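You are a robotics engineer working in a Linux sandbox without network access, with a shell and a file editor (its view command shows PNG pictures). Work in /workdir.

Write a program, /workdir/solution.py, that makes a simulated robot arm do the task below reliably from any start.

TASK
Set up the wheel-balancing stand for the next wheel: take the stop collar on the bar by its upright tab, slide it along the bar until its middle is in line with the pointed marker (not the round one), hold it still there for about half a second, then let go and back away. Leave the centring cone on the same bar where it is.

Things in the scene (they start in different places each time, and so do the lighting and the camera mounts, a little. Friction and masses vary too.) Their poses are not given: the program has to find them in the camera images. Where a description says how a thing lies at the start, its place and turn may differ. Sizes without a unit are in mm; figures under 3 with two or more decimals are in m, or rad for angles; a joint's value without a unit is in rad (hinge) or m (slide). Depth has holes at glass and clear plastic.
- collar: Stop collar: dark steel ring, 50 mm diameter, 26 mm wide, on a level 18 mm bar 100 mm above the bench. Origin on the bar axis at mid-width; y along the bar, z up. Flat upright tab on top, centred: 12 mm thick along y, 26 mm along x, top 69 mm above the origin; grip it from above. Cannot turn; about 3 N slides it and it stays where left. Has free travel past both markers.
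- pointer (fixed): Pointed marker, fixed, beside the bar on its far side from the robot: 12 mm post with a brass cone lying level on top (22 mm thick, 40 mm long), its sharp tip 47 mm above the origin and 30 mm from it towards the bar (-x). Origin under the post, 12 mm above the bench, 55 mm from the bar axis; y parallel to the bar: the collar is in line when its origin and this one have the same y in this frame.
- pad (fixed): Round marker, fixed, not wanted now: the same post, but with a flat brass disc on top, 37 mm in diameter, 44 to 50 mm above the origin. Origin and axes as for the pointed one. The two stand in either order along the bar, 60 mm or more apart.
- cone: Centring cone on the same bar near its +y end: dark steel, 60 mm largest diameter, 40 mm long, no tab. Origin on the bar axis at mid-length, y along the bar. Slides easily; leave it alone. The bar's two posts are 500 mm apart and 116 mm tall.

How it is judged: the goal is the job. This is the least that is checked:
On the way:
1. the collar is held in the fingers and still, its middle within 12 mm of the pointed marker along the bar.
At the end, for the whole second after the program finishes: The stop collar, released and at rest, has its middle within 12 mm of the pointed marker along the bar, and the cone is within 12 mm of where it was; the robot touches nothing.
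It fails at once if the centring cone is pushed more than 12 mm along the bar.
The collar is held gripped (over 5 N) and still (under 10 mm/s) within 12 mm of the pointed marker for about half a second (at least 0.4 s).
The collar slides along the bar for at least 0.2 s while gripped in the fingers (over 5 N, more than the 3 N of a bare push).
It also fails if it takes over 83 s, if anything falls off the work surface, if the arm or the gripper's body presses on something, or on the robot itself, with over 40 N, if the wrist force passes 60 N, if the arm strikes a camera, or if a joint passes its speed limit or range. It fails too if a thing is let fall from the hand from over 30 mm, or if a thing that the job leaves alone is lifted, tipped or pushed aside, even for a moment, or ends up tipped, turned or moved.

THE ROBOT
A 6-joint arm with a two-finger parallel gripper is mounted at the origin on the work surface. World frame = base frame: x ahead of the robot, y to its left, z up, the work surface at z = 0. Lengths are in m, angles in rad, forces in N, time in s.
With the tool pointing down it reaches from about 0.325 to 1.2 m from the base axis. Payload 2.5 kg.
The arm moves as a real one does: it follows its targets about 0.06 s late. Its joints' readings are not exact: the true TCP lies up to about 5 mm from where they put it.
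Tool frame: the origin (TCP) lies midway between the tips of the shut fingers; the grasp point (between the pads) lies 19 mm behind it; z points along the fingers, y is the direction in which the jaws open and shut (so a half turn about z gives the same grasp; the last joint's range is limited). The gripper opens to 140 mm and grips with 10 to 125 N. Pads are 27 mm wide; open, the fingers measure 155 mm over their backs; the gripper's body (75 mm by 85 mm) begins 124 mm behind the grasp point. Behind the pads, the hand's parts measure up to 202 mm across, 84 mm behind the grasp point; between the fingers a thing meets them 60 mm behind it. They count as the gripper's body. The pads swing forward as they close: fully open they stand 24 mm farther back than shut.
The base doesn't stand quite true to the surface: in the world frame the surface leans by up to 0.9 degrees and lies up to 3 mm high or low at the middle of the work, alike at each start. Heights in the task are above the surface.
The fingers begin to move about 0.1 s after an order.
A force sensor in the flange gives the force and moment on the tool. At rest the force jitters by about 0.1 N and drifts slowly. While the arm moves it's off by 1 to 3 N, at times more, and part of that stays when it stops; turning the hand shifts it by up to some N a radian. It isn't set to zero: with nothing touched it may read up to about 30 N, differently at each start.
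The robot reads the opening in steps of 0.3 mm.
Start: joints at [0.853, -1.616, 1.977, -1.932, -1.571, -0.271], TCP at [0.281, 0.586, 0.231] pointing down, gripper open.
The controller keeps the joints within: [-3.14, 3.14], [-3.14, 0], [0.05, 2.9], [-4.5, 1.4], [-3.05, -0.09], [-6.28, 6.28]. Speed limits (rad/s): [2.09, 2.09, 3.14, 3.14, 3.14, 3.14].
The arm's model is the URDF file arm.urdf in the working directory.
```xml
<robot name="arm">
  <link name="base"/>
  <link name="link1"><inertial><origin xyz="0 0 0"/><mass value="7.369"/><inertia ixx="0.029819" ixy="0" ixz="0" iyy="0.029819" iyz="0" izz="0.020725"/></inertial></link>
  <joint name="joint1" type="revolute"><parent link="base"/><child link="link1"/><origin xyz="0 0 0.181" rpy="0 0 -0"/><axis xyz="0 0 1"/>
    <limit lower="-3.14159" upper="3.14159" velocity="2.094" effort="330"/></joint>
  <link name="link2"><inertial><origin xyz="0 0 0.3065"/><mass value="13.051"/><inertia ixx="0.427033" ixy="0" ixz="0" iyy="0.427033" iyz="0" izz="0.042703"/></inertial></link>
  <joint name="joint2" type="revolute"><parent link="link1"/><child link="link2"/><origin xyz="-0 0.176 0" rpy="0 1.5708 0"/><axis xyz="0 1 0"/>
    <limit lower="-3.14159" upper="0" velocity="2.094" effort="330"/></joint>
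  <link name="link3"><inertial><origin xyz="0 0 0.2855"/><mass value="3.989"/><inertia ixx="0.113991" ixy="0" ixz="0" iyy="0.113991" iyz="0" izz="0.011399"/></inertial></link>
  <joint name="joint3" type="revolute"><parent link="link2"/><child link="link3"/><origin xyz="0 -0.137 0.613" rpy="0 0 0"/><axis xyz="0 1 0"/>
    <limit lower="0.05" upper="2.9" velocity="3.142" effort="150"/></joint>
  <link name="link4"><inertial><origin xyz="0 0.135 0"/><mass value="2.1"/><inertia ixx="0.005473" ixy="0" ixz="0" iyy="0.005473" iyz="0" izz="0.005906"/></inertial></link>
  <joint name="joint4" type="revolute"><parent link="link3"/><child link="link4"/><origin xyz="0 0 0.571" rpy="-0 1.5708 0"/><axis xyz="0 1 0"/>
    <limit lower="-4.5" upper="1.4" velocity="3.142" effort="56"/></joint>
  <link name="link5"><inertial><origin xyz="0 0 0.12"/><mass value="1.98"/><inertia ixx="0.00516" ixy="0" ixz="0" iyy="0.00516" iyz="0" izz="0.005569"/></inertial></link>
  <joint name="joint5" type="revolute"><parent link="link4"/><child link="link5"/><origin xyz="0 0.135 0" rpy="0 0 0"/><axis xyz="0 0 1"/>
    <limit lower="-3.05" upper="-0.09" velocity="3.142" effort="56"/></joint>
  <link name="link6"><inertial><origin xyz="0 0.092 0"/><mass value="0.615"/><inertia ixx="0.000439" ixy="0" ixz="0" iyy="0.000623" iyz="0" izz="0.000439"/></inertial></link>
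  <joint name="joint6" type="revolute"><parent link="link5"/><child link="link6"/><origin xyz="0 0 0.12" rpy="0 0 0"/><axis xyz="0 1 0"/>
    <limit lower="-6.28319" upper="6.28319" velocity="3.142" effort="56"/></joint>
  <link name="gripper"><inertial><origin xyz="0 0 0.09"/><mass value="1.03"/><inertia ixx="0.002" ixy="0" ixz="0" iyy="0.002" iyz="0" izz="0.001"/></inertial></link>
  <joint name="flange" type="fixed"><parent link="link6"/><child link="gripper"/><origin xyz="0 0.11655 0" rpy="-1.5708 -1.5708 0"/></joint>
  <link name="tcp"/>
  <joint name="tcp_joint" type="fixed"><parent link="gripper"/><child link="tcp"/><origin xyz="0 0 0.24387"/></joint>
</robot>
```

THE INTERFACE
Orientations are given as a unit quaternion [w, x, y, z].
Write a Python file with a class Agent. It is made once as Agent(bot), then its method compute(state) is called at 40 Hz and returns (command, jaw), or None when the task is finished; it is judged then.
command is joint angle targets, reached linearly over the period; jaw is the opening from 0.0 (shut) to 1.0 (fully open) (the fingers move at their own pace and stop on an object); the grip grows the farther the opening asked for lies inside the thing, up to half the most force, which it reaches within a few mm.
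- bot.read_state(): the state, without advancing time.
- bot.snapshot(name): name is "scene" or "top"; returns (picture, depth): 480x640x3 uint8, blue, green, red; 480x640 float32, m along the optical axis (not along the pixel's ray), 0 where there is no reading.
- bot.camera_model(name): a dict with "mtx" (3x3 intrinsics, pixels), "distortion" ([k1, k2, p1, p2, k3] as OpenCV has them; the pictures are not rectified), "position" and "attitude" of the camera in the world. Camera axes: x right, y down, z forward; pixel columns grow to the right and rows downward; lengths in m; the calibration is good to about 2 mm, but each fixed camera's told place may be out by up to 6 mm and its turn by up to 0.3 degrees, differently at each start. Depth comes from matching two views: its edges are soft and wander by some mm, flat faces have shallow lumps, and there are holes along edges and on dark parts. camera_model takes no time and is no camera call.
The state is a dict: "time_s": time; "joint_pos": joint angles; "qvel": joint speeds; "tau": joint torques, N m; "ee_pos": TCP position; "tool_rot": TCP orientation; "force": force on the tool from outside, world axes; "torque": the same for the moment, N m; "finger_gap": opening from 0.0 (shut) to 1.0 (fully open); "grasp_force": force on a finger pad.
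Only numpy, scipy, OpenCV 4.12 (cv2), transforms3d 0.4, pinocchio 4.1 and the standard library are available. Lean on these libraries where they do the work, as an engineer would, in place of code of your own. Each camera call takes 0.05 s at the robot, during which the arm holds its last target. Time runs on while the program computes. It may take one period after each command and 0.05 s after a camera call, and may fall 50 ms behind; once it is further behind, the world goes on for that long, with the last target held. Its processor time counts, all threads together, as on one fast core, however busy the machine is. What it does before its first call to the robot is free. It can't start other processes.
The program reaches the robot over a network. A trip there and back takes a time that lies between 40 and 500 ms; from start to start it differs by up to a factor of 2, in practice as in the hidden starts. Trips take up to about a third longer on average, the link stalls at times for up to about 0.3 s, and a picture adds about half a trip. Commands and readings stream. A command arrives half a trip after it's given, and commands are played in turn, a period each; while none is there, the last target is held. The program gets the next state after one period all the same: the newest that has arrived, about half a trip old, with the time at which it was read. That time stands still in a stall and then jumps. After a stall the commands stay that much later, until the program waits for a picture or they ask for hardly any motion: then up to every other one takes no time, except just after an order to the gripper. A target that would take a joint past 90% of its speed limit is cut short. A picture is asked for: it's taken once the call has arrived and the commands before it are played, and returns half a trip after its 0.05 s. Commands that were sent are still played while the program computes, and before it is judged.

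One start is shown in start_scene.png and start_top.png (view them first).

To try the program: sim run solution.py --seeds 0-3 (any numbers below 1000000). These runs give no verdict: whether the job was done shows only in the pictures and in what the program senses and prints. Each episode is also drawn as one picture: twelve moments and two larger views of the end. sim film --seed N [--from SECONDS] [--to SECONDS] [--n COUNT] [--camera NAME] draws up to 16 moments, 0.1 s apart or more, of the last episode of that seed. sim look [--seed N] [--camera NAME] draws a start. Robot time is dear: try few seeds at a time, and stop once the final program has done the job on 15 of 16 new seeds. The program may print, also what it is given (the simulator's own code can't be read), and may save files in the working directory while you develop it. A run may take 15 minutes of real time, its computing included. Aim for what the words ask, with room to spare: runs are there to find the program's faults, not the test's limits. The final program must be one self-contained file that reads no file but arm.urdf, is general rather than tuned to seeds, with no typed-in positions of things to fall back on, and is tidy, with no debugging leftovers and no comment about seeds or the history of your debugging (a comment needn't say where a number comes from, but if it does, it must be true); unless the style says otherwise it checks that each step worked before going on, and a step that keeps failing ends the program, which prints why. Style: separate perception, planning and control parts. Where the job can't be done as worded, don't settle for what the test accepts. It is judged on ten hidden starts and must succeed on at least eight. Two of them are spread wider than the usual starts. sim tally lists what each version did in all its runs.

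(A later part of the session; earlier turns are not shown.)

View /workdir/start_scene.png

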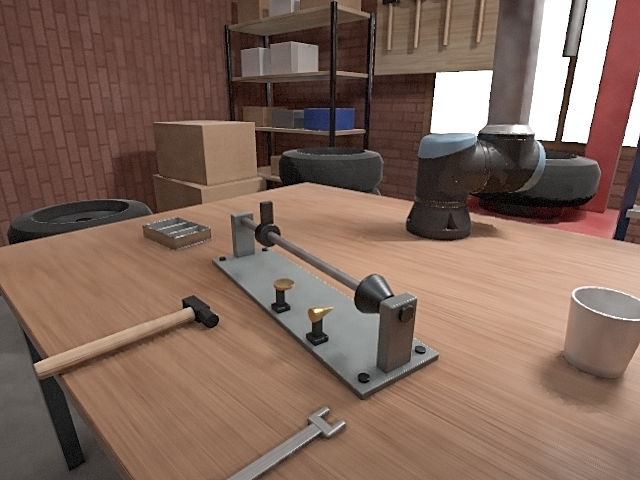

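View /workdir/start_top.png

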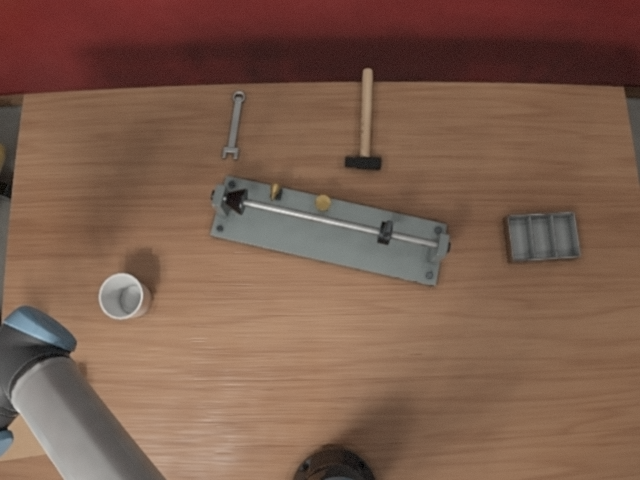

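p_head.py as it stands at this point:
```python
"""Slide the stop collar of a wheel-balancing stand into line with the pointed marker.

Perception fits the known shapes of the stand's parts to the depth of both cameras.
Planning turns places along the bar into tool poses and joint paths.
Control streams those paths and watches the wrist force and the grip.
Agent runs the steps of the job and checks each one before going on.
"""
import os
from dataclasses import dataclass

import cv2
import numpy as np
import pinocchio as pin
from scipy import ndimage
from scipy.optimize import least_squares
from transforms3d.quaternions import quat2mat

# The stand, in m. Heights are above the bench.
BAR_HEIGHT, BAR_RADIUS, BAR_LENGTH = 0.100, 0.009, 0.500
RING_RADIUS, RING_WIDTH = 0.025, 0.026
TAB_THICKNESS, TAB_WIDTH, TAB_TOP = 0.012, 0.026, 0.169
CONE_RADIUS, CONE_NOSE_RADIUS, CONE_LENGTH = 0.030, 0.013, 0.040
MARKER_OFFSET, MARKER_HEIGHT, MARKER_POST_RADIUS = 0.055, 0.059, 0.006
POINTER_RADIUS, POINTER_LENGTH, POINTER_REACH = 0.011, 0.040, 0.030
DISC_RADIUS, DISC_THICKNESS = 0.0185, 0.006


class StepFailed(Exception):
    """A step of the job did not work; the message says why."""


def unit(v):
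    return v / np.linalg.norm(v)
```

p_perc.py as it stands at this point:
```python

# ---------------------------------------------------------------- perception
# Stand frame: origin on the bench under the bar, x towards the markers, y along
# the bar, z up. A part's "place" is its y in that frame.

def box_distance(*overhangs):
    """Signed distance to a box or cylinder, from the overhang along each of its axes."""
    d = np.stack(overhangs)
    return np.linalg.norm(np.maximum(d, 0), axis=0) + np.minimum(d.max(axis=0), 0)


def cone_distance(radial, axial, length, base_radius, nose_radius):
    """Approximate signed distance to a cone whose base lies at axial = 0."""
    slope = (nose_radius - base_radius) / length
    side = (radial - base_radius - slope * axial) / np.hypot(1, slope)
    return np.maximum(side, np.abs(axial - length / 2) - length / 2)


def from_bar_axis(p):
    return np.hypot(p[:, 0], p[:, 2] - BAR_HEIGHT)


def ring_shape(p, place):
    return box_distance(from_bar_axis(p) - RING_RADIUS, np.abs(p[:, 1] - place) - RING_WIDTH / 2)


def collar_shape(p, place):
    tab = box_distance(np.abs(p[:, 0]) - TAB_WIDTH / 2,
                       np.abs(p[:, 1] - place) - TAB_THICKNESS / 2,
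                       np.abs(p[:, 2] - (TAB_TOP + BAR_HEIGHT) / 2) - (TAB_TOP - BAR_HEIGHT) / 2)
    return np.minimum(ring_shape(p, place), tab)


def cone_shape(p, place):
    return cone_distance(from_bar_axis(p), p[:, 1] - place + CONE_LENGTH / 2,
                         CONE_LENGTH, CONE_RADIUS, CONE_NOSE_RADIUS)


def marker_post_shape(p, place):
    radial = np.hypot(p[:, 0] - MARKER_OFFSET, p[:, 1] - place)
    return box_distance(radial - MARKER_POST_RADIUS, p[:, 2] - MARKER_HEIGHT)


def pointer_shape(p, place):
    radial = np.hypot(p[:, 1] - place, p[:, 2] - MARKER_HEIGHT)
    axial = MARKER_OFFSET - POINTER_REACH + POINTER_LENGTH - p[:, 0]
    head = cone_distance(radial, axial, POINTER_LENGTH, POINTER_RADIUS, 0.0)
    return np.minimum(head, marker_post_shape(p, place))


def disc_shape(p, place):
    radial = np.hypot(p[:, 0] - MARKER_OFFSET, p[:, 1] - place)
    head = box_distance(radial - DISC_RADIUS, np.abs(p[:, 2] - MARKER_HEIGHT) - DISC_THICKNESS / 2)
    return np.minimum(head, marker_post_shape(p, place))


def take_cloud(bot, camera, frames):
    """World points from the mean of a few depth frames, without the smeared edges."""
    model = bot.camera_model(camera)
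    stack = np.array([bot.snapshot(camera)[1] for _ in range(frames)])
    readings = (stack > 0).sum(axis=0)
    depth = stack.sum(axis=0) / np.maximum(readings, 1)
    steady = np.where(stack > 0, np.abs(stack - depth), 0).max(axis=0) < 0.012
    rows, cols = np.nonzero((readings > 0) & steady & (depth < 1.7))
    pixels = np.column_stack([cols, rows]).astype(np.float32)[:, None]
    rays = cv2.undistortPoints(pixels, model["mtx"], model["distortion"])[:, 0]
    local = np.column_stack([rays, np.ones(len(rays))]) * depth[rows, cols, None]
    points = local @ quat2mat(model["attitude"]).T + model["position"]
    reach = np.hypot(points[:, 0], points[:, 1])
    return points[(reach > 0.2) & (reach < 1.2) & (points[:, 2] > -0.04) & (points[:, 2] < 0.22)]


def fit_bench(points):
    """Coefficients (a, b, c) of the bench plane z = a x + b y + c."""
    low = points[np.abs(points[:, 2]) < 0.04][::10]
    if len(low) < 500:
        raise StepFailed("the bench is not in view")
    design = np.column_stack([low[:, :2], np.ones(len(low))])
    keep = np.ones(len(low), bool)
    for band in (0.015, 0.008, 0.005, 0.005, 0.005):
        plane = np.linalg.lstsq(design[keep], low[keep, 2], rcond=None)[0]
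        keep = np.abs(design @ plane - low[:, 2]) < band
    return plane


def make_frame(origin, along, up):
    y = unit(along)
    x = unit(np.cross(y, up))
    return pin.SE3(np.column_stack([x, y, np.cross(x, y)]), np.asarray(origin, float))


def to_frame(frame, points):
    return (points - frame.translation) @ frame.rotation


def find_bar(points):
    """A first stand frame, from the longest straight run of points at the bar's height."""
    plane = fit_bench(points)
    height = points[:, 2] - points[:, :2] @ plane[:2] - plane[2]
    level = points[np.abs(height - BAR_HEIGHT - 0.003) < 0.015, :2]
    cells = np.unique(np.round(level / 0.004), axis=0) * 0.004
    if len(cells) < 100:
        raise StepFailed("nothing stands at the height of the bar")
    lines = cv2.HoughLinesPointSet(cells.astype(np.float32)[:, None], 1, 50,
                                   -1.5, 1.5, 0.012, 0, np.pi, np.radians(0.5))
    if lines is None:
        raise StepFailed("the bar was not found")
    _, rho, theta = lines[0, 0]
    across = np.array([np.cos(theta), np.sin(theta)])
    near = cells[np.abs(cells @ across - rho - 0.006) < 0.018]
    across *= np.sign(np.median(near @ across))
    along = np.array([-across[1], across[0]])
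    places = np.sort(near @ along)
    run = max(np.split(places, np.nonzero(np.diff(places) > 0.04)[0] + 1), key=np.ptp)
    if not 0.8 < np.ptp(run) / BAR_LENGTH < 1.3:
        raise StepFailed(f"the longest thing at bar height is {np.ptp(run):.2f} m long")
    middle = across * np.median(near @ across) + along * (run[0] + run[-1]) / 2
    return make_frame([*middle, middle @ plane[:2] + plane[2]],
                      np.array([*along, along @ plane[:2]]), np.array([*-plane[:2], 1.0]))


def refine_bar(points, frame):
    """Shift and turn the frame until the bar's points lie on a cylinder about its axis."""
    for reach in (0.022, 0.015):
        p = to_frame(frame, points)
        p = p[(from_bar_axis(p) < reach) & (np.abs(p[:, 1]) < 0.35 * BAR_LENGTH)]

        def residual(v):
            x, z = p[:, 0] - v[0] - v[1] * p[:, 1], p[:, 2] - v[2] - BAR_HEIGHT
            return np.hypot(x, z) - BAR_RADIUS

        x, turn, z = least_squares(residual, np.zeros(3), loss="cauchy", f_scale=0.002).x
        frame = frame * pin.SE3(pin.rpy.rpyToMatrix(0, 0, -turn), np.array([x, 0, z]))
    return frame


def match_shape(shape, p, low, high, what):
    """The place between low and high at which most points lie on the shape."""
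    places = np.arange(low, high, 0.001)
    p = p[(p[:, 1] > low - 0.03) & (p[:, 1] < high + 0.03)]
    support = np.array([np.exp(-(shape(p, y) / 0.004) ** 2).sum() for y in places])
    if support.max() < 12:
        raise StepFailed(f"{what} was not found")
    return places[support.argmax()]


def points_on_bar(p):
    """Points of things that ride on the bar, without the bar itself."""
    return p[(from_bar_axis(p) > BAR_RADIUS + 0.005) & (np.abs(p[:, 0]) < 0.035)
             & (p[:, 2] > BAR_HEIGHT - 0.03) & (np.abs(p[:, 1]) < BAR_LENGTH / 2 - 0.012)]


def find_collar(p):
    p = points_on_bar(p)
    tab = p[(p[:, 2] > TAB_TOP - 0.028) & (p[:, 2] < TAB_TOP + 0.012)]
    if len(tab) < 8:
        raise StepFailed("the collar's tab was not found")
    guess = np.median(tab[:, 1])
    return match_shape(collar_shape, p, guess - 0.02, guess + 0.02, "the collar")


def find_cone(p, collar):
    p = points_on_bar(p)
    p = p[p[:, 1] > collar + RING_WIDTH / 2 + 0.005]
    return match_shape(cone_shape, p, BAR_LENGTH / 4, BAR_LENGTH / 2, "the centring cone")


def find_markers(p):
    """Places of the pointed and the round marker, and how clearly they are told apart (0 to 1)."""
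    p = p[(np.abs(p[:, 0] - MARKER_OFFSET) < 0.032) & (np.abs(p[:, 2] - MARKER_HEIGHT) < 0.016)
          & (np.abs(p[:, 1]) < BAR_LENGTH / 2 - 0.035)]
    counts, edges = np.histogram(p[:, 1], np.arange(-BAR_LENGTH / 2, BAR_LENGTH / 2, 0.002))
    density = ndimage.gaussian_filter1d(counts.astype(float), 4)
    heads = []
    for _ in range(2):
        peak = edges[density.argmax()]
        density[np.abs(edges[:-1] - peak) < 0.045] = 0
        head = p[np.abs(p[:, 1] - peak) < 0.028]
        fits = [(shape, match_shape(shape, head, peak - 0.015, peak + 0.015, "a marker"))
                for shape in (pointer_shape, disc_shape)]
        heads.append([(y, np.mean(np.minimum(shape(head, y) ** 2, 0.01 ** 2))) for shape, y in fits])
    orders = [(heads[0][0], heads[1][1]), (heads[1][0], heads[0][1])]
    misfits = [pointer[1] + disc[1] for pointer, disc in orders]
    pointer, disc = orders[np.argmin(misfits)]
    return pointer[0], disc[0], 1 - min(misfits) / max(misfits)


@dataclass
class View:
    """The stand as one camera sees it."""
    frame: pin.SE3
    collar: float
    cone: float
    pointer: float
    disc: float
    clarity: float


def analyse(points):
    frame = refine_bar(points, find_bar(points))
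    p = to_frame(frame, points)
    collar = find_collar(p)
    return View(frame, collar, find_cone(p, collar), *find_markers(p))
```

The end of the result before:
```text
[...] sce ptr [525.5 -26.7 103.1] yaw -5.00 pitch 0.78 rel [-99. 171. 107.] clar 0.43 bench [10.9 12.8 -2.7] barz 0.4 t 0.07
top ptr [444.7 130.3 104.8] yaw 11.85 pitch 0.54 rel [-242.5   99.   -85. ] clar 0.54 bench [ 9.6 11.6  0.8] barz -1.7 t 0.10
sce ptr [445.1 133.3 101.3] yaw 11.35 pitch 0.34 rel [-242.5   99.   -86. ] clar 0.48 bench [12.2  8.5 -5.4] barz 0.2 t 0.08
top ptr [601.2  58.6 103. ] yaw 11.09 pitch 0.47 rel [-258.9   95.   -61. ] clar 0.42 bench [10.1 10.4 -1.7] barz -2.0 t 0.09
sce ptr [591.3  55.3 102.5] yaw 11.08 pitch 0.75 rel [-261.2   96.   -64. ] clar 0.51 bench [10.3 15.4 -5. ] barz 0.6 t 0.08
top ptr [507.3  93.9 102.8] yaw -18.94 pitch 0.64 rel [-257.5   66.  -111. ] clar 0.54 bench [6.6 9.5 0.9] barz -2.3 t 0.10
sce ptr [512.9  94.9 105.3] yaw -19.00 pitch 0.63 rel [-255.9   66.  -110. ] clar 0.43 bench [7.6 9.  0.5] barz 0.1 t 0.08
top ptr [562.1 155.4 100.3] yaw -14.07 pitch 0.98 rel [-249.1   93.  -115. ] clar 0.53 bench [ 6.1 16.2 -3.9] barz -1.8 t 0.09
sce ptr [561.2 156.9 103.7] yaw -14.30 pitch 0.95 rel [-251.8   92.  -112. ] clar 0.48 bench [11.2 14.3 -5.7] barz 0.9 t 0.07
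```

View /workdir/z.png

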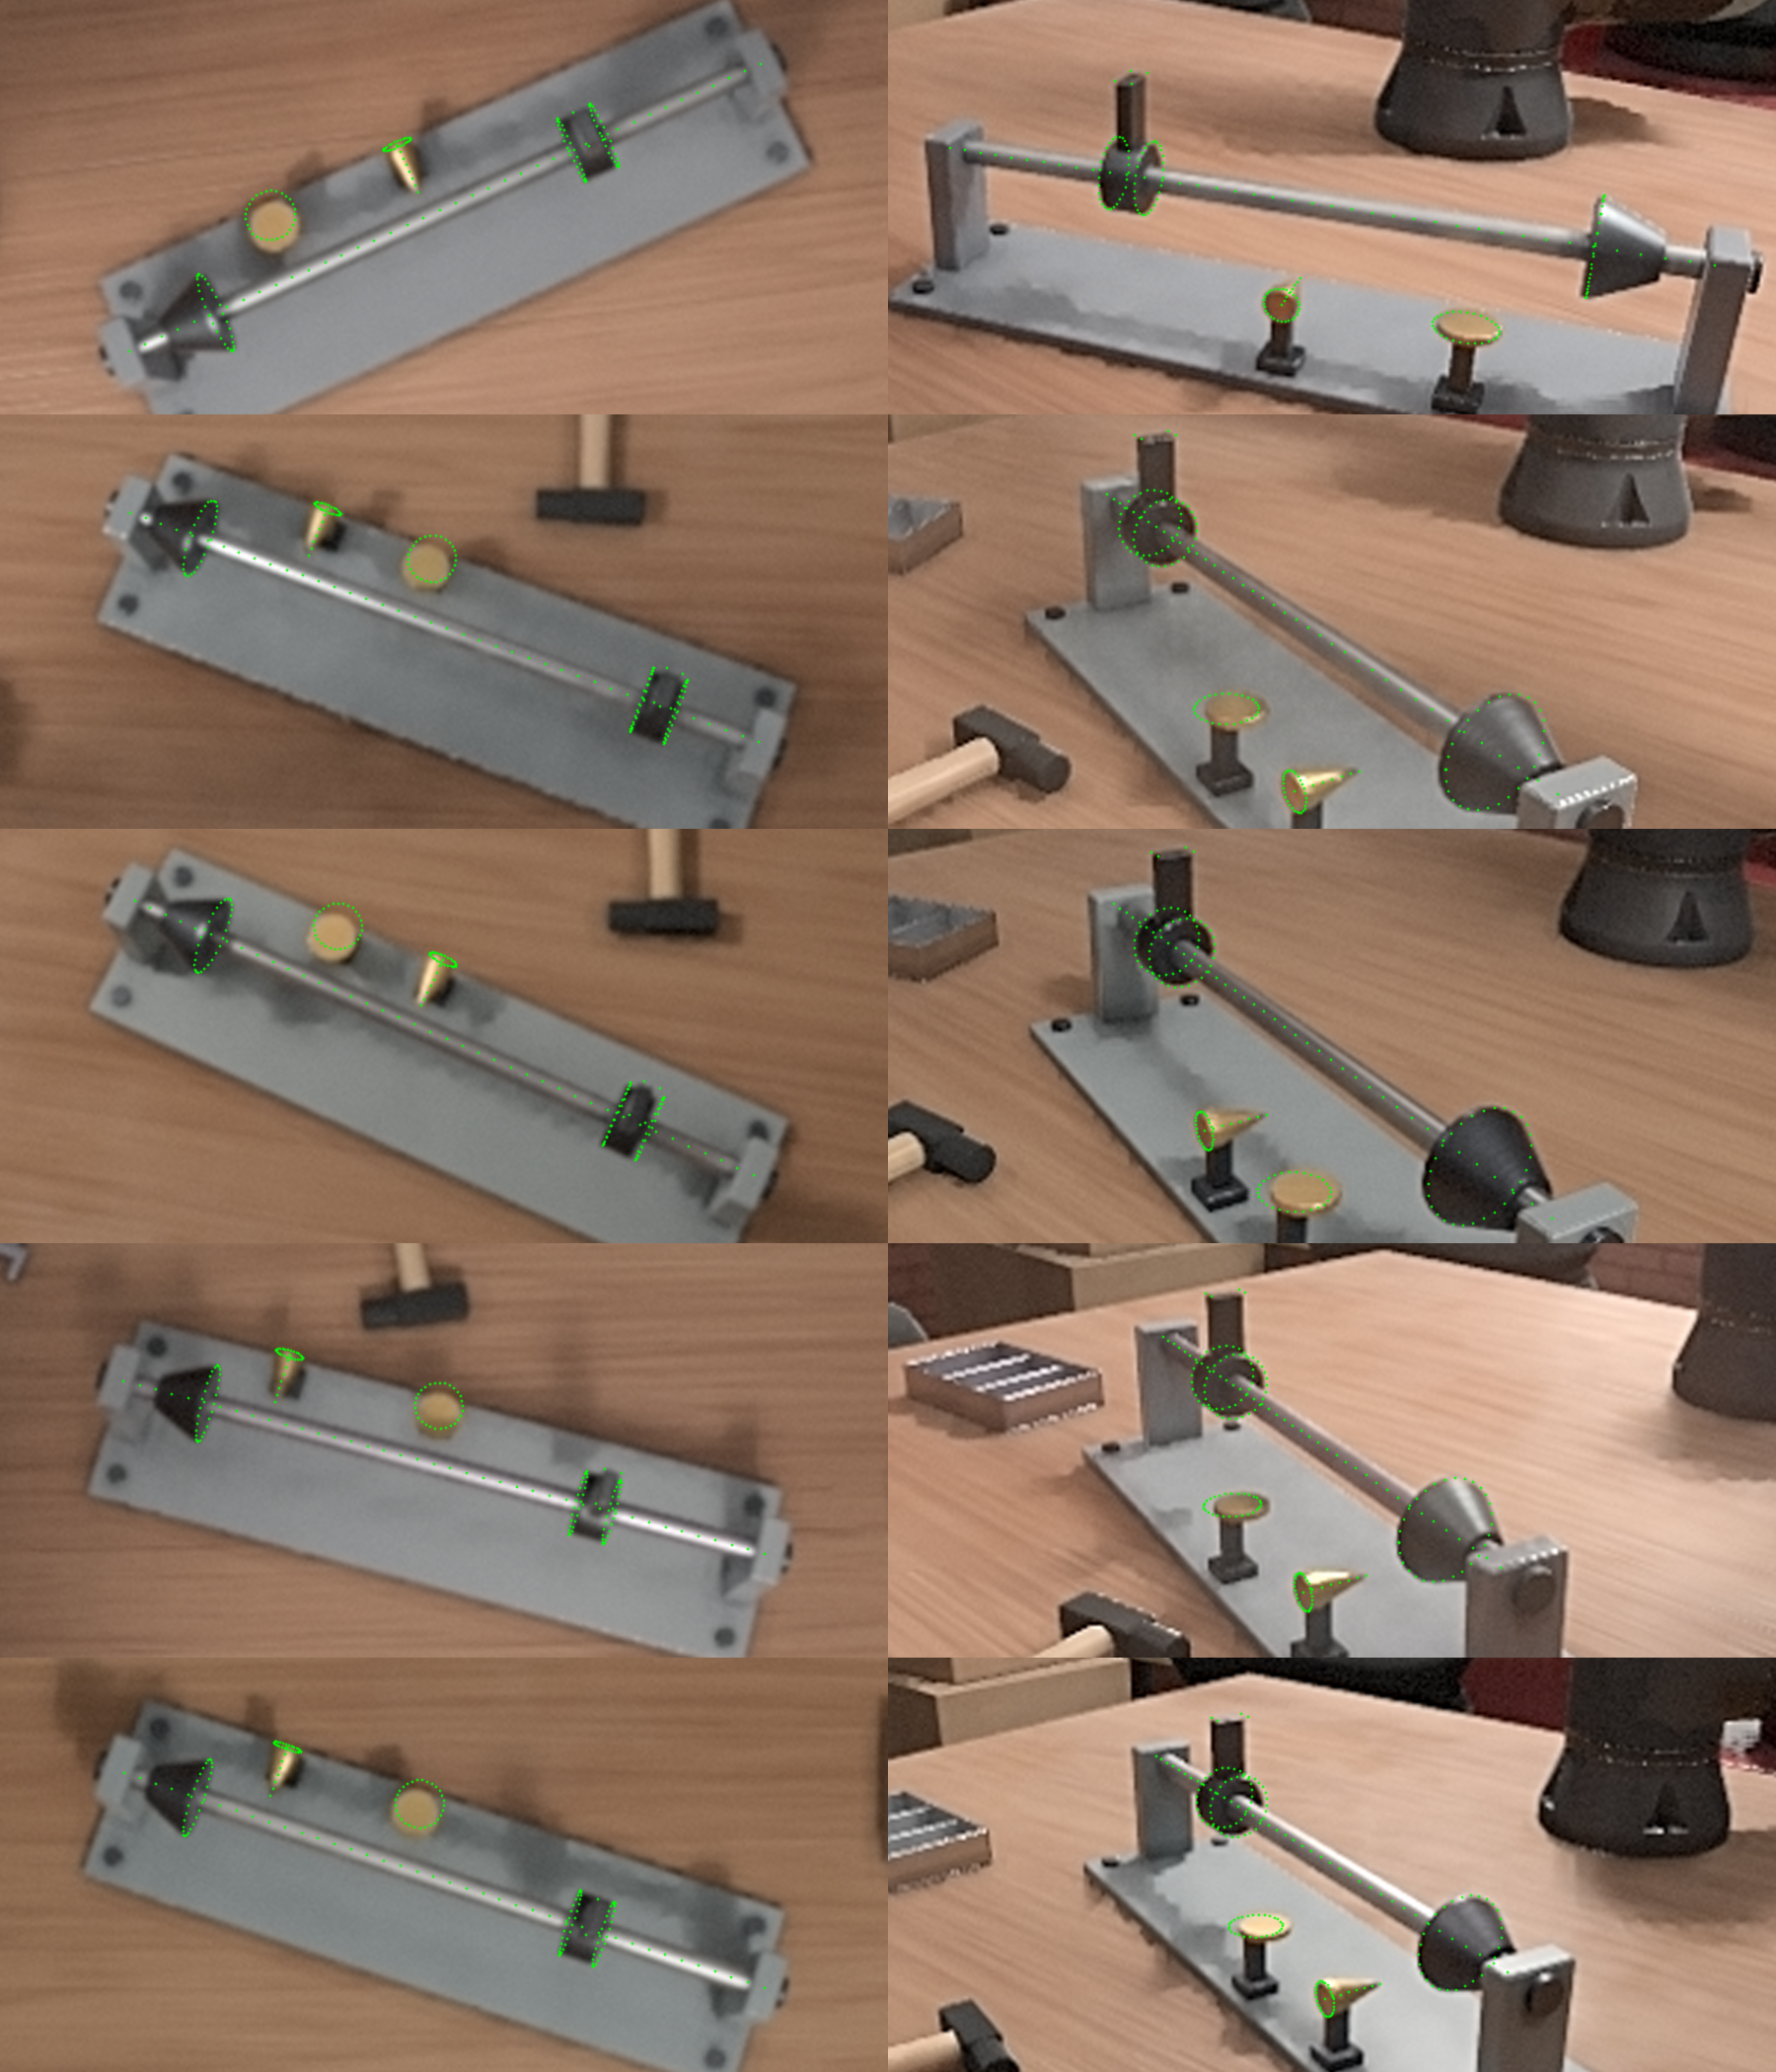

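```bash
cd /workdir; python3 - <<'E'
s=open('p_head.py').read()
s=s.replace("DISC_RADIUS, DISC_THICKNESS = 0.0185, 0.006","DISC_OFFSET, DISC_RADIUS, DISC_THICKNESS = 0.051, 0.0185, 0.006")
s=s.replace('''

class StepFailed''','''
# The robot.
PERIOD = 0.025
JAW_STROKE = 0.140
JOINT_LOW = np.array([-3.14, -3.14, 0.05, -4.5, -3.05, -6.28])
JOINT_HIGH = np.array([3.14, 0.0, 2.9, 1.4, -0.09, 6.28])


class StepFailed''')
open('p_head.py','w').write(s)
s=open('p_perc.py').read()
s=s.replace('''    radial = np.hypot(p[:, 0] - MARKER_OFFSET, p[:, 1] - place)
    head = box''','''    radial = np.hypot(p[:, 0] - DISC_OFFSET, p[:, 1] - place)
    head = box''').replace(", without the smeared edges",", without readings that flicker")
s+='''
@dataclass
class Stand:
    """Both views merged. The frame's origin is in line with the pointed marker."""
    frame: pin.SE3
    collar: float
    cone: float
    side_view: View


def survey(bot):
    """Measure the stand with both cameras; they have to tell the same story."""
    views = [analyse(take_cloud(bot, camera, 3)) for camera in ("top", "scene")]
    if max(v.clarity for v in views) < 0.2:
        raise StepFailed("the two markers cannot be told apart")
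    origins = np.array([v.frame.act(np.array([0, v.pointer, 0])) for v in views])
    places = np.array([[v.collar - v.pointer, v.cone - v.pointer] for v in views])
    if np.linalg.norm(origins[0] - origins[1]) > 0.035 or np.ptp(places, axis=0).max() > 0.010:
        raise StepFailed("the two cameras disagree about the stand")
    axes = np.mean([v.frame.rotation for v in views], axis=0)
    return Stand(make_frame(origins.mean(axis=0), axes[:, 1], axes[:, 2]), *places.mean(axis=0), views[1])


def sight_held_collar(bot, stand, expected):
    """The collar's place, from the ring that shows below the fingers."""
    view = stand.side_view
    p = points_on_bar(to_frame(view.frame, take_cloud(bot, "scene", 3)))
    p = p[(p[:, 2] < BAR_HEIGHT + RING_RADIUS + 0.003) & (cone_shape(p, view.cone) > 0.006)]
    guess = view.pointer + expected
    return match_shape(ring_shape, p, guess - 0.022, guess + 0.022, "the held collar") - view.pointer

'''
open('p_perc.py','w').write(s)
E
cat > p_rest.py <<'E'

# ------------------------------------------------------------------ planning

GRIP_HEIGHT = 0.143       # fingertips: on the tab, above the ring and the centring cone
HOVER_HEIGHT = 0.240
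CONE_CLEARANCE = 0.004
TRANSIT_SPEED = 0.9       # rad/s, at its peak


def ease(duration):
    """Minimum-jerk progress from 0 to 1, one value a period. Its peak rate is 1.875 / duration."""
    t = np.linspace(0, 1, int(np.ceil(duration / PERIOD)) + 1)[1:]
    return t ** 3 * (10 - 15 * t + 6 * t ** 2)


def ramp(start, goal, speed):
    """A smooth run of points from start to goal that keeps under the given speed."""
    duration = max(0.5, 1.875 * np.linalg.norm(goal - start) / speed)
    return [start + s * (goal - start) for s in ease(duration)]


class Kinematics:
    def __init__(self):
        self.model = pin.buildModelFromUrdf("arm.urdf")
        self.data = self.model.createData()
        self.tcp = self.model.getFrameId("tcp")

    def pose(self, q):
        pin.framesForwardKinematics(self.model, self.data, q)
        return self.data.oMf[self.tcp].copy()

    def solve(self, goal, q):
        """Joint angles near q that put the tool at the goal pose."""
        for _ in range(100):
            error = pin.log6(self.pose(q).actInv(goal)).vector
            if np.linalg.norm(error) < 1e-6 and np.all((q > JOINT_LOW) & (q < JOINT_HIGH)):
                return q
            jacobian = pin.computeFrameJacobian(self.model, self.data, q, self.tcp)
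            step = np.linalg.lstsq(jacobian, error, rcond=1e-4)[0]
            q = q + step / max(1.0, np.abs(step).max() / 0.2)
        raise StepFailed(f"the arm cannot reach {np.round(goal.translation, 3)}")


def tool_pose(stand, place, height, present):
    """The tool pointing down over the bar, jaws along it, by the shorter turn from the present pose."""
    along, up = stand.frame.rotation[:, 1], stand.frame.rotation[:, 2]
    jaws = along if along @ present.rotation[:, 1] >= 0 else -along
    return make_frame(stand.frame.act(np.array([0, place, height])), jaws, -up)


def check_room(stand, place):
    if place + RING_WIDTH / 2 + CONE_CLEARANCE > stand.cone - CONE_LENGTH / 2:
        raise StepFailed("the collar would run into the centring cone")


# ------------------------------------------------------------------- control
# Motions are generators: each value they yield is one period's (joints, jaw).

APPROACH_GAP, GRIP_GAP, RELEASE_GAP = 0.055, 0.0105, 0.034
MIN_GRIP = 8.0
TOUCH_FORCE, JAM_FORCE = 12.0, 35.0
FORCE_DEADBAND = 4.0
YIELD_RATE = 0.0001       # m/s for each N of side load beyond the deadband


class Arm:
    def __init__(self, kinematics, state):
        self.kinematics = kinematics
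        self.state = state
        self.q = np.array(state["joint_pos"])
        self.gap = state["finger_gap"] * JAW_STROKE
        self.force_zero = np.array(state["force"])

    @property
    def pose(self):
        return self.kinematics.pose(self.q)

    @property
    def force(self):
        return self.state["force"] - self.force_zero

    @property
    def opening(self):
        return self.state["finger_gap"] * JAW_STROKE

    @property
    def holding(self):
        return self.state["grasp_force"] > MIN_GRIP and abs(self.opening - TAB_THICKNESS) < 0.005

    def command(self):
        return self.q, float(np.clip(self.gap / JAW_STROKE, 0, 1))

    def wait_for(self, condition, lasting, timeout, complaint):
        """Keep still until the readings have met the condition for a while."""
        since = None
        for _ in range(int((timeout + lasting) / PERIOD)):
            yield self.command()
            if not condition():
                since = None
            elif since is None:
                since = self.state["time_s"]
            elif self.state["time_s"] - since >= lasting:
                return
        raise StepFailed(complaint)

    def at_rest(self):
        return (np.abs(self.state["joint_pos"] - self.q).max() < 0.004
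                and np.abs(self.state["qvel"]).max() < 0.02)

    def settle(self):
        yield from self.wait_for(self.at_rest, 0.15, 4.0, "the arm did not come to rest")

    def tare(self):
        samples = []
        for _ in range(8):
            yield self.command()
            samples.append(self.state["force"])
        self.force_zero = np.mean(samples, axis=0)

    def transit(self, goal):
        for self.q in ramp(self.q, goal, TRANSIT_SPEED):
            yield self.command()
        yield from self.settle()

    def move(self, goal, speed, force_limit=np.inf):
        """A straight line to the goal position, given up if the hand meets something."""
        pose = self.pose
        for point in ramp(pose.translation.copy(), goal, speed):
            if np.linalg.norm(self.force) > force_limit:
                raise StepFailed("the hand met something on its way")
            self.q = self.kinematics.solve(pin.SE3(pose.rotation, point), self.q)
            yield self.command()
        yield from self.settle()

    def slide(self, direction, distance, speed):
        """Carry the gripped collar along the bar, giving way to loads across it."""
        pose = self.pose
        give = np.zeros(3)
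        for point in ramp(pose.translation.copy(), pose.translation + distance * direction, speed):
            force = self.force
            if np.linalg.norm(force) > JAM_FORCE:
                raise StepFailed("the collar jammed on the bar")
            if self.state["grasp_force"] < MIN_GRIP / 2:
                raise StepFailed("the grip on the tab was lost")
            side = force - direction * (force @ direction)
            load = np.linalg.norm(side)
            if load > FORCE_DEADBAND:
                give += side * (1 - FORCE_DEADBAND / load) * YIELD_RATE * PERIOD
            self.q = self.kinematics.solve(pin.SE3(pose.rotation, point + give), self.q)
            yield self.command()
        yield from self.settle()

    def grip(self):
        for self.gap in ramp(self.gap, GRIP_GAP, 0.04):
            yield self.command()
        yield from self.wait_for(lambda: self.holding, 0.3, 3.0, "the fingers did not close on the tab")

    def release(self):
        self.gap = RELEASE_GAP
        yield from self.wait_for(lambda: self.opening > RELEASE_GAP - 0.005, 0.1, 3.0,
                                 "the fingers did not open")


# ----------------------------------------------------------------------- job

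TRIM_TOLERANCE, FINAL_TOLERANCE, CONE_TOLERANCE = 0.002, 0.006, 0.008
HOLD_TIME = 0.7
LAST_START = 48.0         # s; a later attempt could not finish in time


class Agent:
    def __init__(self, bot):
        self.bot = bot
        self.kinematics = Kinematics()
        self.arm = None
        self.steps = self.job()

    def compute(self, state):
        if self.arm is None:
            self.arm = Arm(self.kinematics, state)
        self.arm.state = state
        try:
            return next(self.steps, None)
        except StepFailed as failure:
            print(f"Stopped: {failure}.")
            return None

    def job(self):
        arm = self.arm
        home = arm.q
        stand = self.look()
        cone = stand.cone
        for _ in range(3):
            failure = None
            try:
                yield from self.take_tab(stand)
                yield from self.slide_into_line(stand)
            except StepFailed as error:
                failure = error
            yield from self.back_away(stand, home)
            stand = self.look()
            if abs(stand.cone - cone) > CONE_TOLERANCE:
                raise StepFailed("the centring cone has moved")
            if failure is None and abs(stand.collar) <= FINAL_TOLERANCE:
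                print(f"Done: the collar stands {1000 * stand.collar:+.1f} mm from the pointed marker.")
                return
            failure = failure or StepFailed(f"the collar ended {1000 * stand.collar:+.1f} mm out of line")
            print(f"Attempt failed: {failure}.")
            if self.bot.read_state()["time_s"] > LAST_START:
                break
        raise failure

    def look(self):
        for tries_left in (2, 1, 0):
            try:
                return survey(self.bot)
            except StepFailed:
                if not tries_left:
                    raise

    def take_tab(self, stand):
        arm = self.arm
        check_room(stand, 0.0)
        hover = tool_pose(stand, stand.collar, HOVER_HEIGHT, arm.pose)
        arm.gap = APPROACH_GAP
        yield from arm.transit(self.kinematics.solve(hover, arm.q))
        yield from arm.tare()
        grasp = tool_pose(stand, stand.collar, GRIP_HEIGHT, arm.pose)
        yield from arm.move(grasp.translation, 0.06, TOUCH_FORCE)
        yield from arm.tare()
        yield from arm.grip()

    def slide_into_line(self, stand):
        """Slide by the measured distance, trim by eye, then hold still."""
        arm = self.arm
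        along = stand.frame.rotation[:, 1]
        # The closing fingers shift the collar a little, so it is sighted again first.
        offset = sight_held_collar(self.bot, stand, stand.collar)
        print('held', offset, stand.collar)
        for _ in range(3):
            yield from arm.slide(along, -offset, 0.07)
            offset = sight_held_collar(self.bot, stand, 0.0)
            print('slid', offset)
            if abs(offset) <= TRIM_TOLERANCE:
                break
        if abs(offset) > FINAL_TOLERANCE:
            raise StepFailed("the collar would not come into line")
        yield from arm.wait_for(lambda: arm.holding and arm.at_rest(), HOLD_TIME, 3.0,
                                "the collar could not be held still")

    def back_away(self, stand, home):
        """Let go, rise clear of the stand and leave the cameras' view of it."""
        arm = self.arm
        if arm.gap < RELEASE_GAP:
            yield from arm.release()
        above = stand.frame.actInv(arm.pose.translation)
        above[2] = HOVER_HEIGHT
        yield from arm.move(stand.frame.act(above), 0.15)
        yield from arm.transit(home)
E
sed -i '/^import os$/d' p_head.py
cat p_head.py p_perc.py p_rest.py > solution.py
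cat > logtail.py <<'E'

import pickle, os, time as _t
_A=Agent
class _Bot:
    def __init__(s,b): s.b=b; s.pics=[]
    def read_state(s): return s.b.read_state()
    def camera_model(s,n): return s.b.camera_model(n)
    def snapshot(s,n):
        r=s.b.snapshot(n); s.pics.append((n,r)); return r
class Agent(_A):
    def __init__(s,bot):
        s.B=_Bot(bot); super().__init__(s.B); s.log=[]
    def compute(s,st):
        r=super().compute(st)
        s.log.append((st,r,s.arm.force))
        if r is None:
            m={n:s.B.camera_model(n) for n in('top','scene')}
            f='logs/%d_%d.pkl'%(_t.time(),os.getpid()); print(f)
            pickle.dump(dict(log=s.log,pics=s.B.pics,m=m),open(f,'wb'))
        return r
E
mkdir -p logs; cat solution.py logtail.py > dev.py; python3 t1.py | grep -o 'clar ....' | tr '\n' ' '; sim run dev.py --seeds 5; python3 -c "import matplotlib"
```

```text
clar 0.55 clar 0.67 clar 0.46 clar 0.51 clar 0.51 clar 0.45 clar 0.48 clar 0.58 clar 0.40 clar 0.51 clar 0.43 clar 0.50 clar 0.53 clar 0.57 clar 0.54 clar 0.48 clar 0.59 clar 0.57 clar 0.43 clar 0.55 clar 0.57 clar 0.47 clar 0.56 clar 0.52 seed 5: ran (30.67 s, 0.19 s of it while the program computed)
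  peaks (forces smoothed over 0.04 s; joint_speed as a share of its limit): {'wrist_N': 6.93, 'joint_speed': 0.4}
  printed:
    held -0.15561028956874717 -0.15861028956874718
    slid -0.0019999999999999983
    Done: the collar stands -2.0 mm from the pointed marker.
    logs/1799216967_4100.pkl
seed 5 drawn, picture: /workdir/pics/film_13_5.png
1 run
Traceback (most recent call last):
  File "<string>", line 1, in <module>
    import matplotlib
ModuleNotFoundError: No module named 'matplotlib'
```

View /workdir/pics/film_13_5.png

```bash
cd /workdir; cat > lg.py <<'E'
import pickle,glob,sys,numpy as np
np.set_printoptions(precision=1,suppress=True,linewidth=200)
d=pickle.load(open(sys.argv[1] if len(sys.argv)>1 else sorted(glob.glob('logs/*'))[-1],'rb'))
for st,r,f in d['log'][:-1:10]: print('%.2f'%st['time_s'],st['ee_pos']*1e3,f,'grip %.1f gap %.1f cmd %.1f'%(st['grasp_force'],st['finger_gap']*140,r[1]*140))
E
python3 lg.py
```

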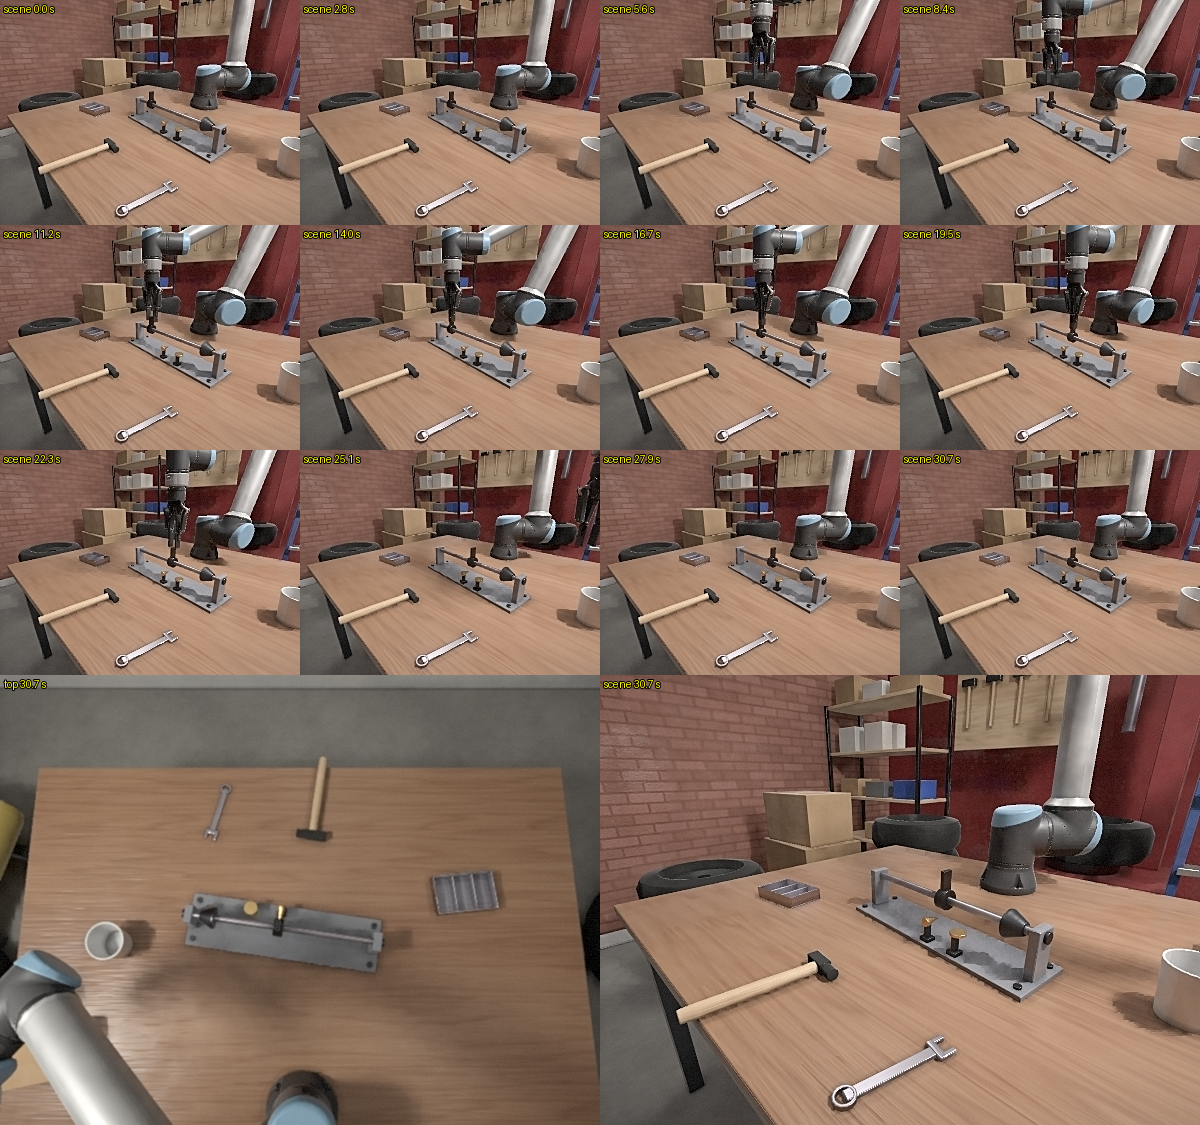

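```text
0.00 [280.9 586.2 231.2] [0. 0. 0.] grip 0.0 gap 139.9 cmd 55.0
3.11 [280.9 586.2 231.2] [-0.2 -0.2 -0.2] grip 0.0 gap 139.9 cmd 55.0
3.36 [281.6 585.6 231.3] [-0.5  0.1 -0.4] grip 0.0 gap 115.7 cmd 55.0
3.61 [291.5 577.5 232. ] [-0.8  0.6  0.1] grip 0.0 gap 55.6 cmd 55.0
3.86 [319.9 552.6 234.1] [ 0.6  0.5 -0.5] grip 0.0 gap 55.0 cmd 55.0
4.11 [353.7 518.2 236.5] [-0.6  0.7  0. ] grip 0.0 gap 55.0 cmd 55.0
4.35 [405.2 453.6 240.2] [1.6 1.5 0.8] grip 0.0 gap 55.0 cmd 55.0
4.61 [457.4 360.5 243.9] [ 2.4  1.5 -1. ] grip 0.0 gap 55.0 cmd 55.0
4.86 [492.1 255.7 246.3] [1.2 1.2 1. ] grip 0.0 gap 55.0 cmd 55.0
5.11 [504.8 150.3 247. ] [ 3.5  1.2 -0. ] grip 0.0 gap 55.0 cmd 55.0
5.36 [498.1  57.7 246.2] [ 3.5  0.3 -0.4] grip 0.0 gap 55.0 cmd 55.0
5.61 [480.6 -13.5 244.3] [ 3.1 -0.9 -1.2] grip 0.0 gap 55.0 cmd 55.0
5.85 [462.7 -59.8 242.4] [ 4.2 -2.1  1.7] grip 0.0 gap 55.0 cmd 55.0
6.11 [449.4 -86.8 240.9] [ 2.8 -1.5 -0.3] grip 0.0 gap 55.0 cmd 55.0
6.36 [444.2 -96.2 240.4] [ 3.5 -1.   0.5] grip 0.0 gap 55.0 cmd 55.0
6.60 [443.7 -97.1 240.3] [ 3.7 -0.2  0.1] grip 0.0 gap 55.0 cmd 55.0
6.86 [443.7 -97.1 240.3] [-0.1 -0.1  0.3] grip 0.0 gap 55.0 cmd 55.0
7.11 [443.7 -97.1 240.3] [-0.   0.1 -0.1] grip 0.0 gap 55.0 cmd 55.0
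7.35 [443.7 -97.1 240. ] [-0.1 -0.1 -0. ] grip 0.0 gap 55.0 cmd 55.0
7.61 [443.8 -97.  237.6] [-0.5 -1.   0.1] grip 0.0 gap 55.0 cmd 55.0
7.84 [443.8 -97.  232.3] [-0.7 -1.5 -0.3] grip 0.0 gap 55.0 cmd 55.0
8.10 [443.9 -96.9 222.7] [-0.7 -0.2  0.4] grip 0.0 gap 55.0 cmd 55.0
8.36 [444.  -96.8 209.8] [ 0.2 -1.1  0.6] grip 0.0 gap 55.0 cmd 55.0
8.60 [444.1 -96.6 195.8] [-0.7 -0.4  0.9] grip 0.0 gap 55.0 cmd 55.0
8.85 [444.2 -96.4 181. ] [-0.7 -1.7  0.7] grip 0.0 gap 55.0 cmd 55.0
9.11 [444.3 -96.3 166.9] [-0.3  0.   0.6] grip 0.0 gap 55.0 cmd 55.0
9.36 [444.4 -96.2 155.9] [-0.1 -0.7  1. ] grip 0.0 gap 55.0 cmd 55.0
9.61 [444.4 -96.1 148.3] [-0.6 -0.8  1.4] grip 0.0 gap 55.0 cmd 55.0
9.85 [444.4 -96.  144.4] [-0.5 -0.8  0.7] grip 0.0 gap 55.0 cmd 55.0
10.11 [444.5 -96.  143.3] [ 0.2 -0.9 -0.1] grip 0.0 gap 55.0 cmd 55.0
10.35 [444.5 -96.  143.3] [-0.1  0.3  0.1] grip 0.0 gap 55.0 cmd 54.9
10.60 [444.5 -96.1 143.3] [-0.2  0.1 -0.1] grip 0.0 gap 55.0 cmd 52.7
10.85 [444.5 -96.  143.3] [0.2 0.2 0.2] grip 0.0 gap 54.7 cmd 47.2
11.11 [444.5 -96.  143.3] [-0.2  0.1  0. ] grip 0.0 gap 51.7 cmd 38.6
11.35 [444.5 -96.1 143.3] [0.1 0.1 0.1] grip 0.0 gap 45.4 cmd 28.8
11.61 [444.5 -96.1 143.3] [0.3 0.2 0.2] grip 0.0 gap 36.2 cmd 19.8
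11.86 [444.5 -96.1 143.3] [-0.3  0.1 -0.1] grip 0.0 gap 26.3 cmd 13.6
12.10 [444.5 -96.1 143.3] [-0.1  0.2  0.1] grip 0.0 gap 18.2 cmd 10.8
12.36 [444.5 -96.3 143.3] [-0.9 -2.5 -1.3] grip 1.2 gap 12.6 cmd 10.5
12.61 [444.5 -96.3 143.4] [-1.8 -1.3  1.1] grip 18.3 gap 11.4 cmd 10.5
14.36 [444.5 -96.3 143.4] [-2.  -1.7  2. ] grip 19.6 gap 11.4 cmd 10.5
14.60 [444.5 -96.2 143.4] [-2.2 -1.4  1.3] grip 19.6 gap 11.4 cmd 10.5
14.86 [444.5 -96.  143.4] [-2.1 -2.9  1. ] grip 19.6 gap 11.4 cmd 10.5
15.10 [444.8 -94.2 143.4] [-2.8 -2.7  0.8] grip 19.6 gap 11.4 cmd 10.5
15.36 [445.5 -89.7 143.5] [-1.8 -3.4  0.2] grip 19.6 gap 11.4 cmd 10.5
15.60 [446.7 -82.4 143.6] [-1.4 -2.7 -0.3] grip 19.6 gap 11.4 cmd 10.5
15.86 [448.4 -71.4 143.7] [-0.8 -3.3  0.1] grip 19.6 gap 11.4 cmd 10.5
16.11 [450.4 -58.4 143.9] [-0.6 -3.3 -0.3] grip 19.6 gap 11.4 cmd 10.5
16.35 [452.8 -43.5 144.1] [ 0.7 -4.5 -0.5] grip 19.5 gap 11.4 cmd 10.5
16.61 [455.5 -26.1 144.3] [ 2.1 -4.  -1.6] grip 19.5 gap 11.4 cmd 10.5
16.85 [458.1  -9.5 144.5] [ 2.2 -3.8 -1.8] grip 19.5 gap 11.4 cmd 10.5
17.11 [460.8   7.7 144.7] [ 3.3 -4.  -1.9] grip 19.5 gap 11.4 cmd 10.5
17.36 [463.1  22.8 144.9] [ 3.9 -3.8 -2.2] grip 19.5 gap 11.4 cmd 10.5
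17.61 [465.1  35.6 145.1] [ 3.5 -3.7 -3.2] grip 19.5 gap 11.4 cmd 10.5
17.86 [466.7  45.5 145.2] [ 3.5 -4.7 -3.4] grip 19.6 gap 11.4 cmd 10.5
18.11 [467.8  52.2 145.3] [ 3.7 -4.4 -1.4] grip 19.7 gap 11.4 cmd 10.5
18.35 [468.4  55.9 145.3] [ 2.7 -3.2 -0.1] grip 19.7 gap 11.4 cmd 10.5
18.61 [468.6  57.3 145.3] [ 2.5 -3.7 -0.3] grip 19.8 gap 11.4 cmd 10.5
20.34 [468.6  57.5 145.3] [ 2.7 -3.1 -0.2] grip 19.8 gap 11.4 cmd 10.5
20.60 [468.6  57.5 145.3] [ 2.6 -3.2 -0.2] grip 19.8 gap 11.4 cmd 10.5
20.85 [468.6  57.4 145.3] [ 2.7 -3.3  0. ] grip 19.8 gap 11.4 cmd 34.0
21.10 [468.6  57.5 145.3] [ 2.4 -3.2  0.1] grip 19.8 gap 11.4 cmd 34.0
21.35 [468.2  57.7 145.1] [-0.8  0.2  0.1] grip 0.0 gap 31.4 cmd 34.0
21.59 [468.2  57.7 145. ] [-0.3 -0.3  0.1] grip 0.0 gap 34.1 cmd 34.0
21.84 [468.2  57.7 145.1] [-0.6  0.1  0.4] grip 0.0 gap 34.1 cmd 34.0
22.10 [468.   57.7 151.9] [ 0.   0.1 -0.9] grip 0.0 gap 34.1 cmd 34.0
22.34 [467.8  57.4 178.2] [-1.3 -0.1 -0.5] grip 0.0 gap 34.1 cmd 34.0
22.60 [467.7  57.  215.4] [-0.7  0.2  0.8] grip 0.0 gap 34.1 cmd 34.0
22.85 [467.6  56.7 238.5] [-0.5  0.3  0. ] grip 0.0 gap 34.1 cmd 34.0
23.10 [467.5  56.7 242.2] [-0.5  0.1 -0.8] grip 0.0 gap 34.1 cmd 34.0
23.34 [467.4  56.7 242.1] [-0.8  0.2 -0.4] grip 0.0 gap 34.1 cmd 34.0
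23.59 [467.5  56.8 242.1] [-1.  -0.3 -0.4] grip 0.0 gap 34.1 cmd 34.0
23.84 [469.1  63.6 242.4] [-0.9 -1.5 -0.8] grip 0.0 gap 34.1 cmd 34.0
24.09 [474.4  92.1 243.8] [-1.  -1.3  0.1] grip 0.0 gap 34.1 cmd 34.0
24.35 [480.  151.7 245.6] [-1.2 -0.9  0.2] grip 0.0 gap 34.1 cmd 34.0
24.60 [475.4 237.1 246.6] [-1.7 -0.4  0.5] grip 0.0 gap 34.1 cmd 34.0
24.85 [450.9 338.4 245.5] [-0.8 -0.5  0.2] grip 0.0 gap 34.1 cmd 34.0
25.10 [405.4 436.7 242. ] [-1.   0.6  1.1] grip 0.0 gap 34.1 cmd 34.0
25.33 [354.6 510.  237.7] [-1.7  1.7  1. ] grip 0.0 gap 34.1 cmd 34.0
25.60 [306.6 562.5 233.6] [-3.6  1.2 -0.4] grip 0.0 gap 34.1 cmd 34.0
25.85 [284.4 583.1 231.5] [-3.5  1.8  0.1] grip 0.0 gap 34.1 cmd 34.0
26.10 [280.8 586.2 231.2] [-2.5  0.8 -0.1] grip 0.0 gap 34.1 cmd 34.0
```

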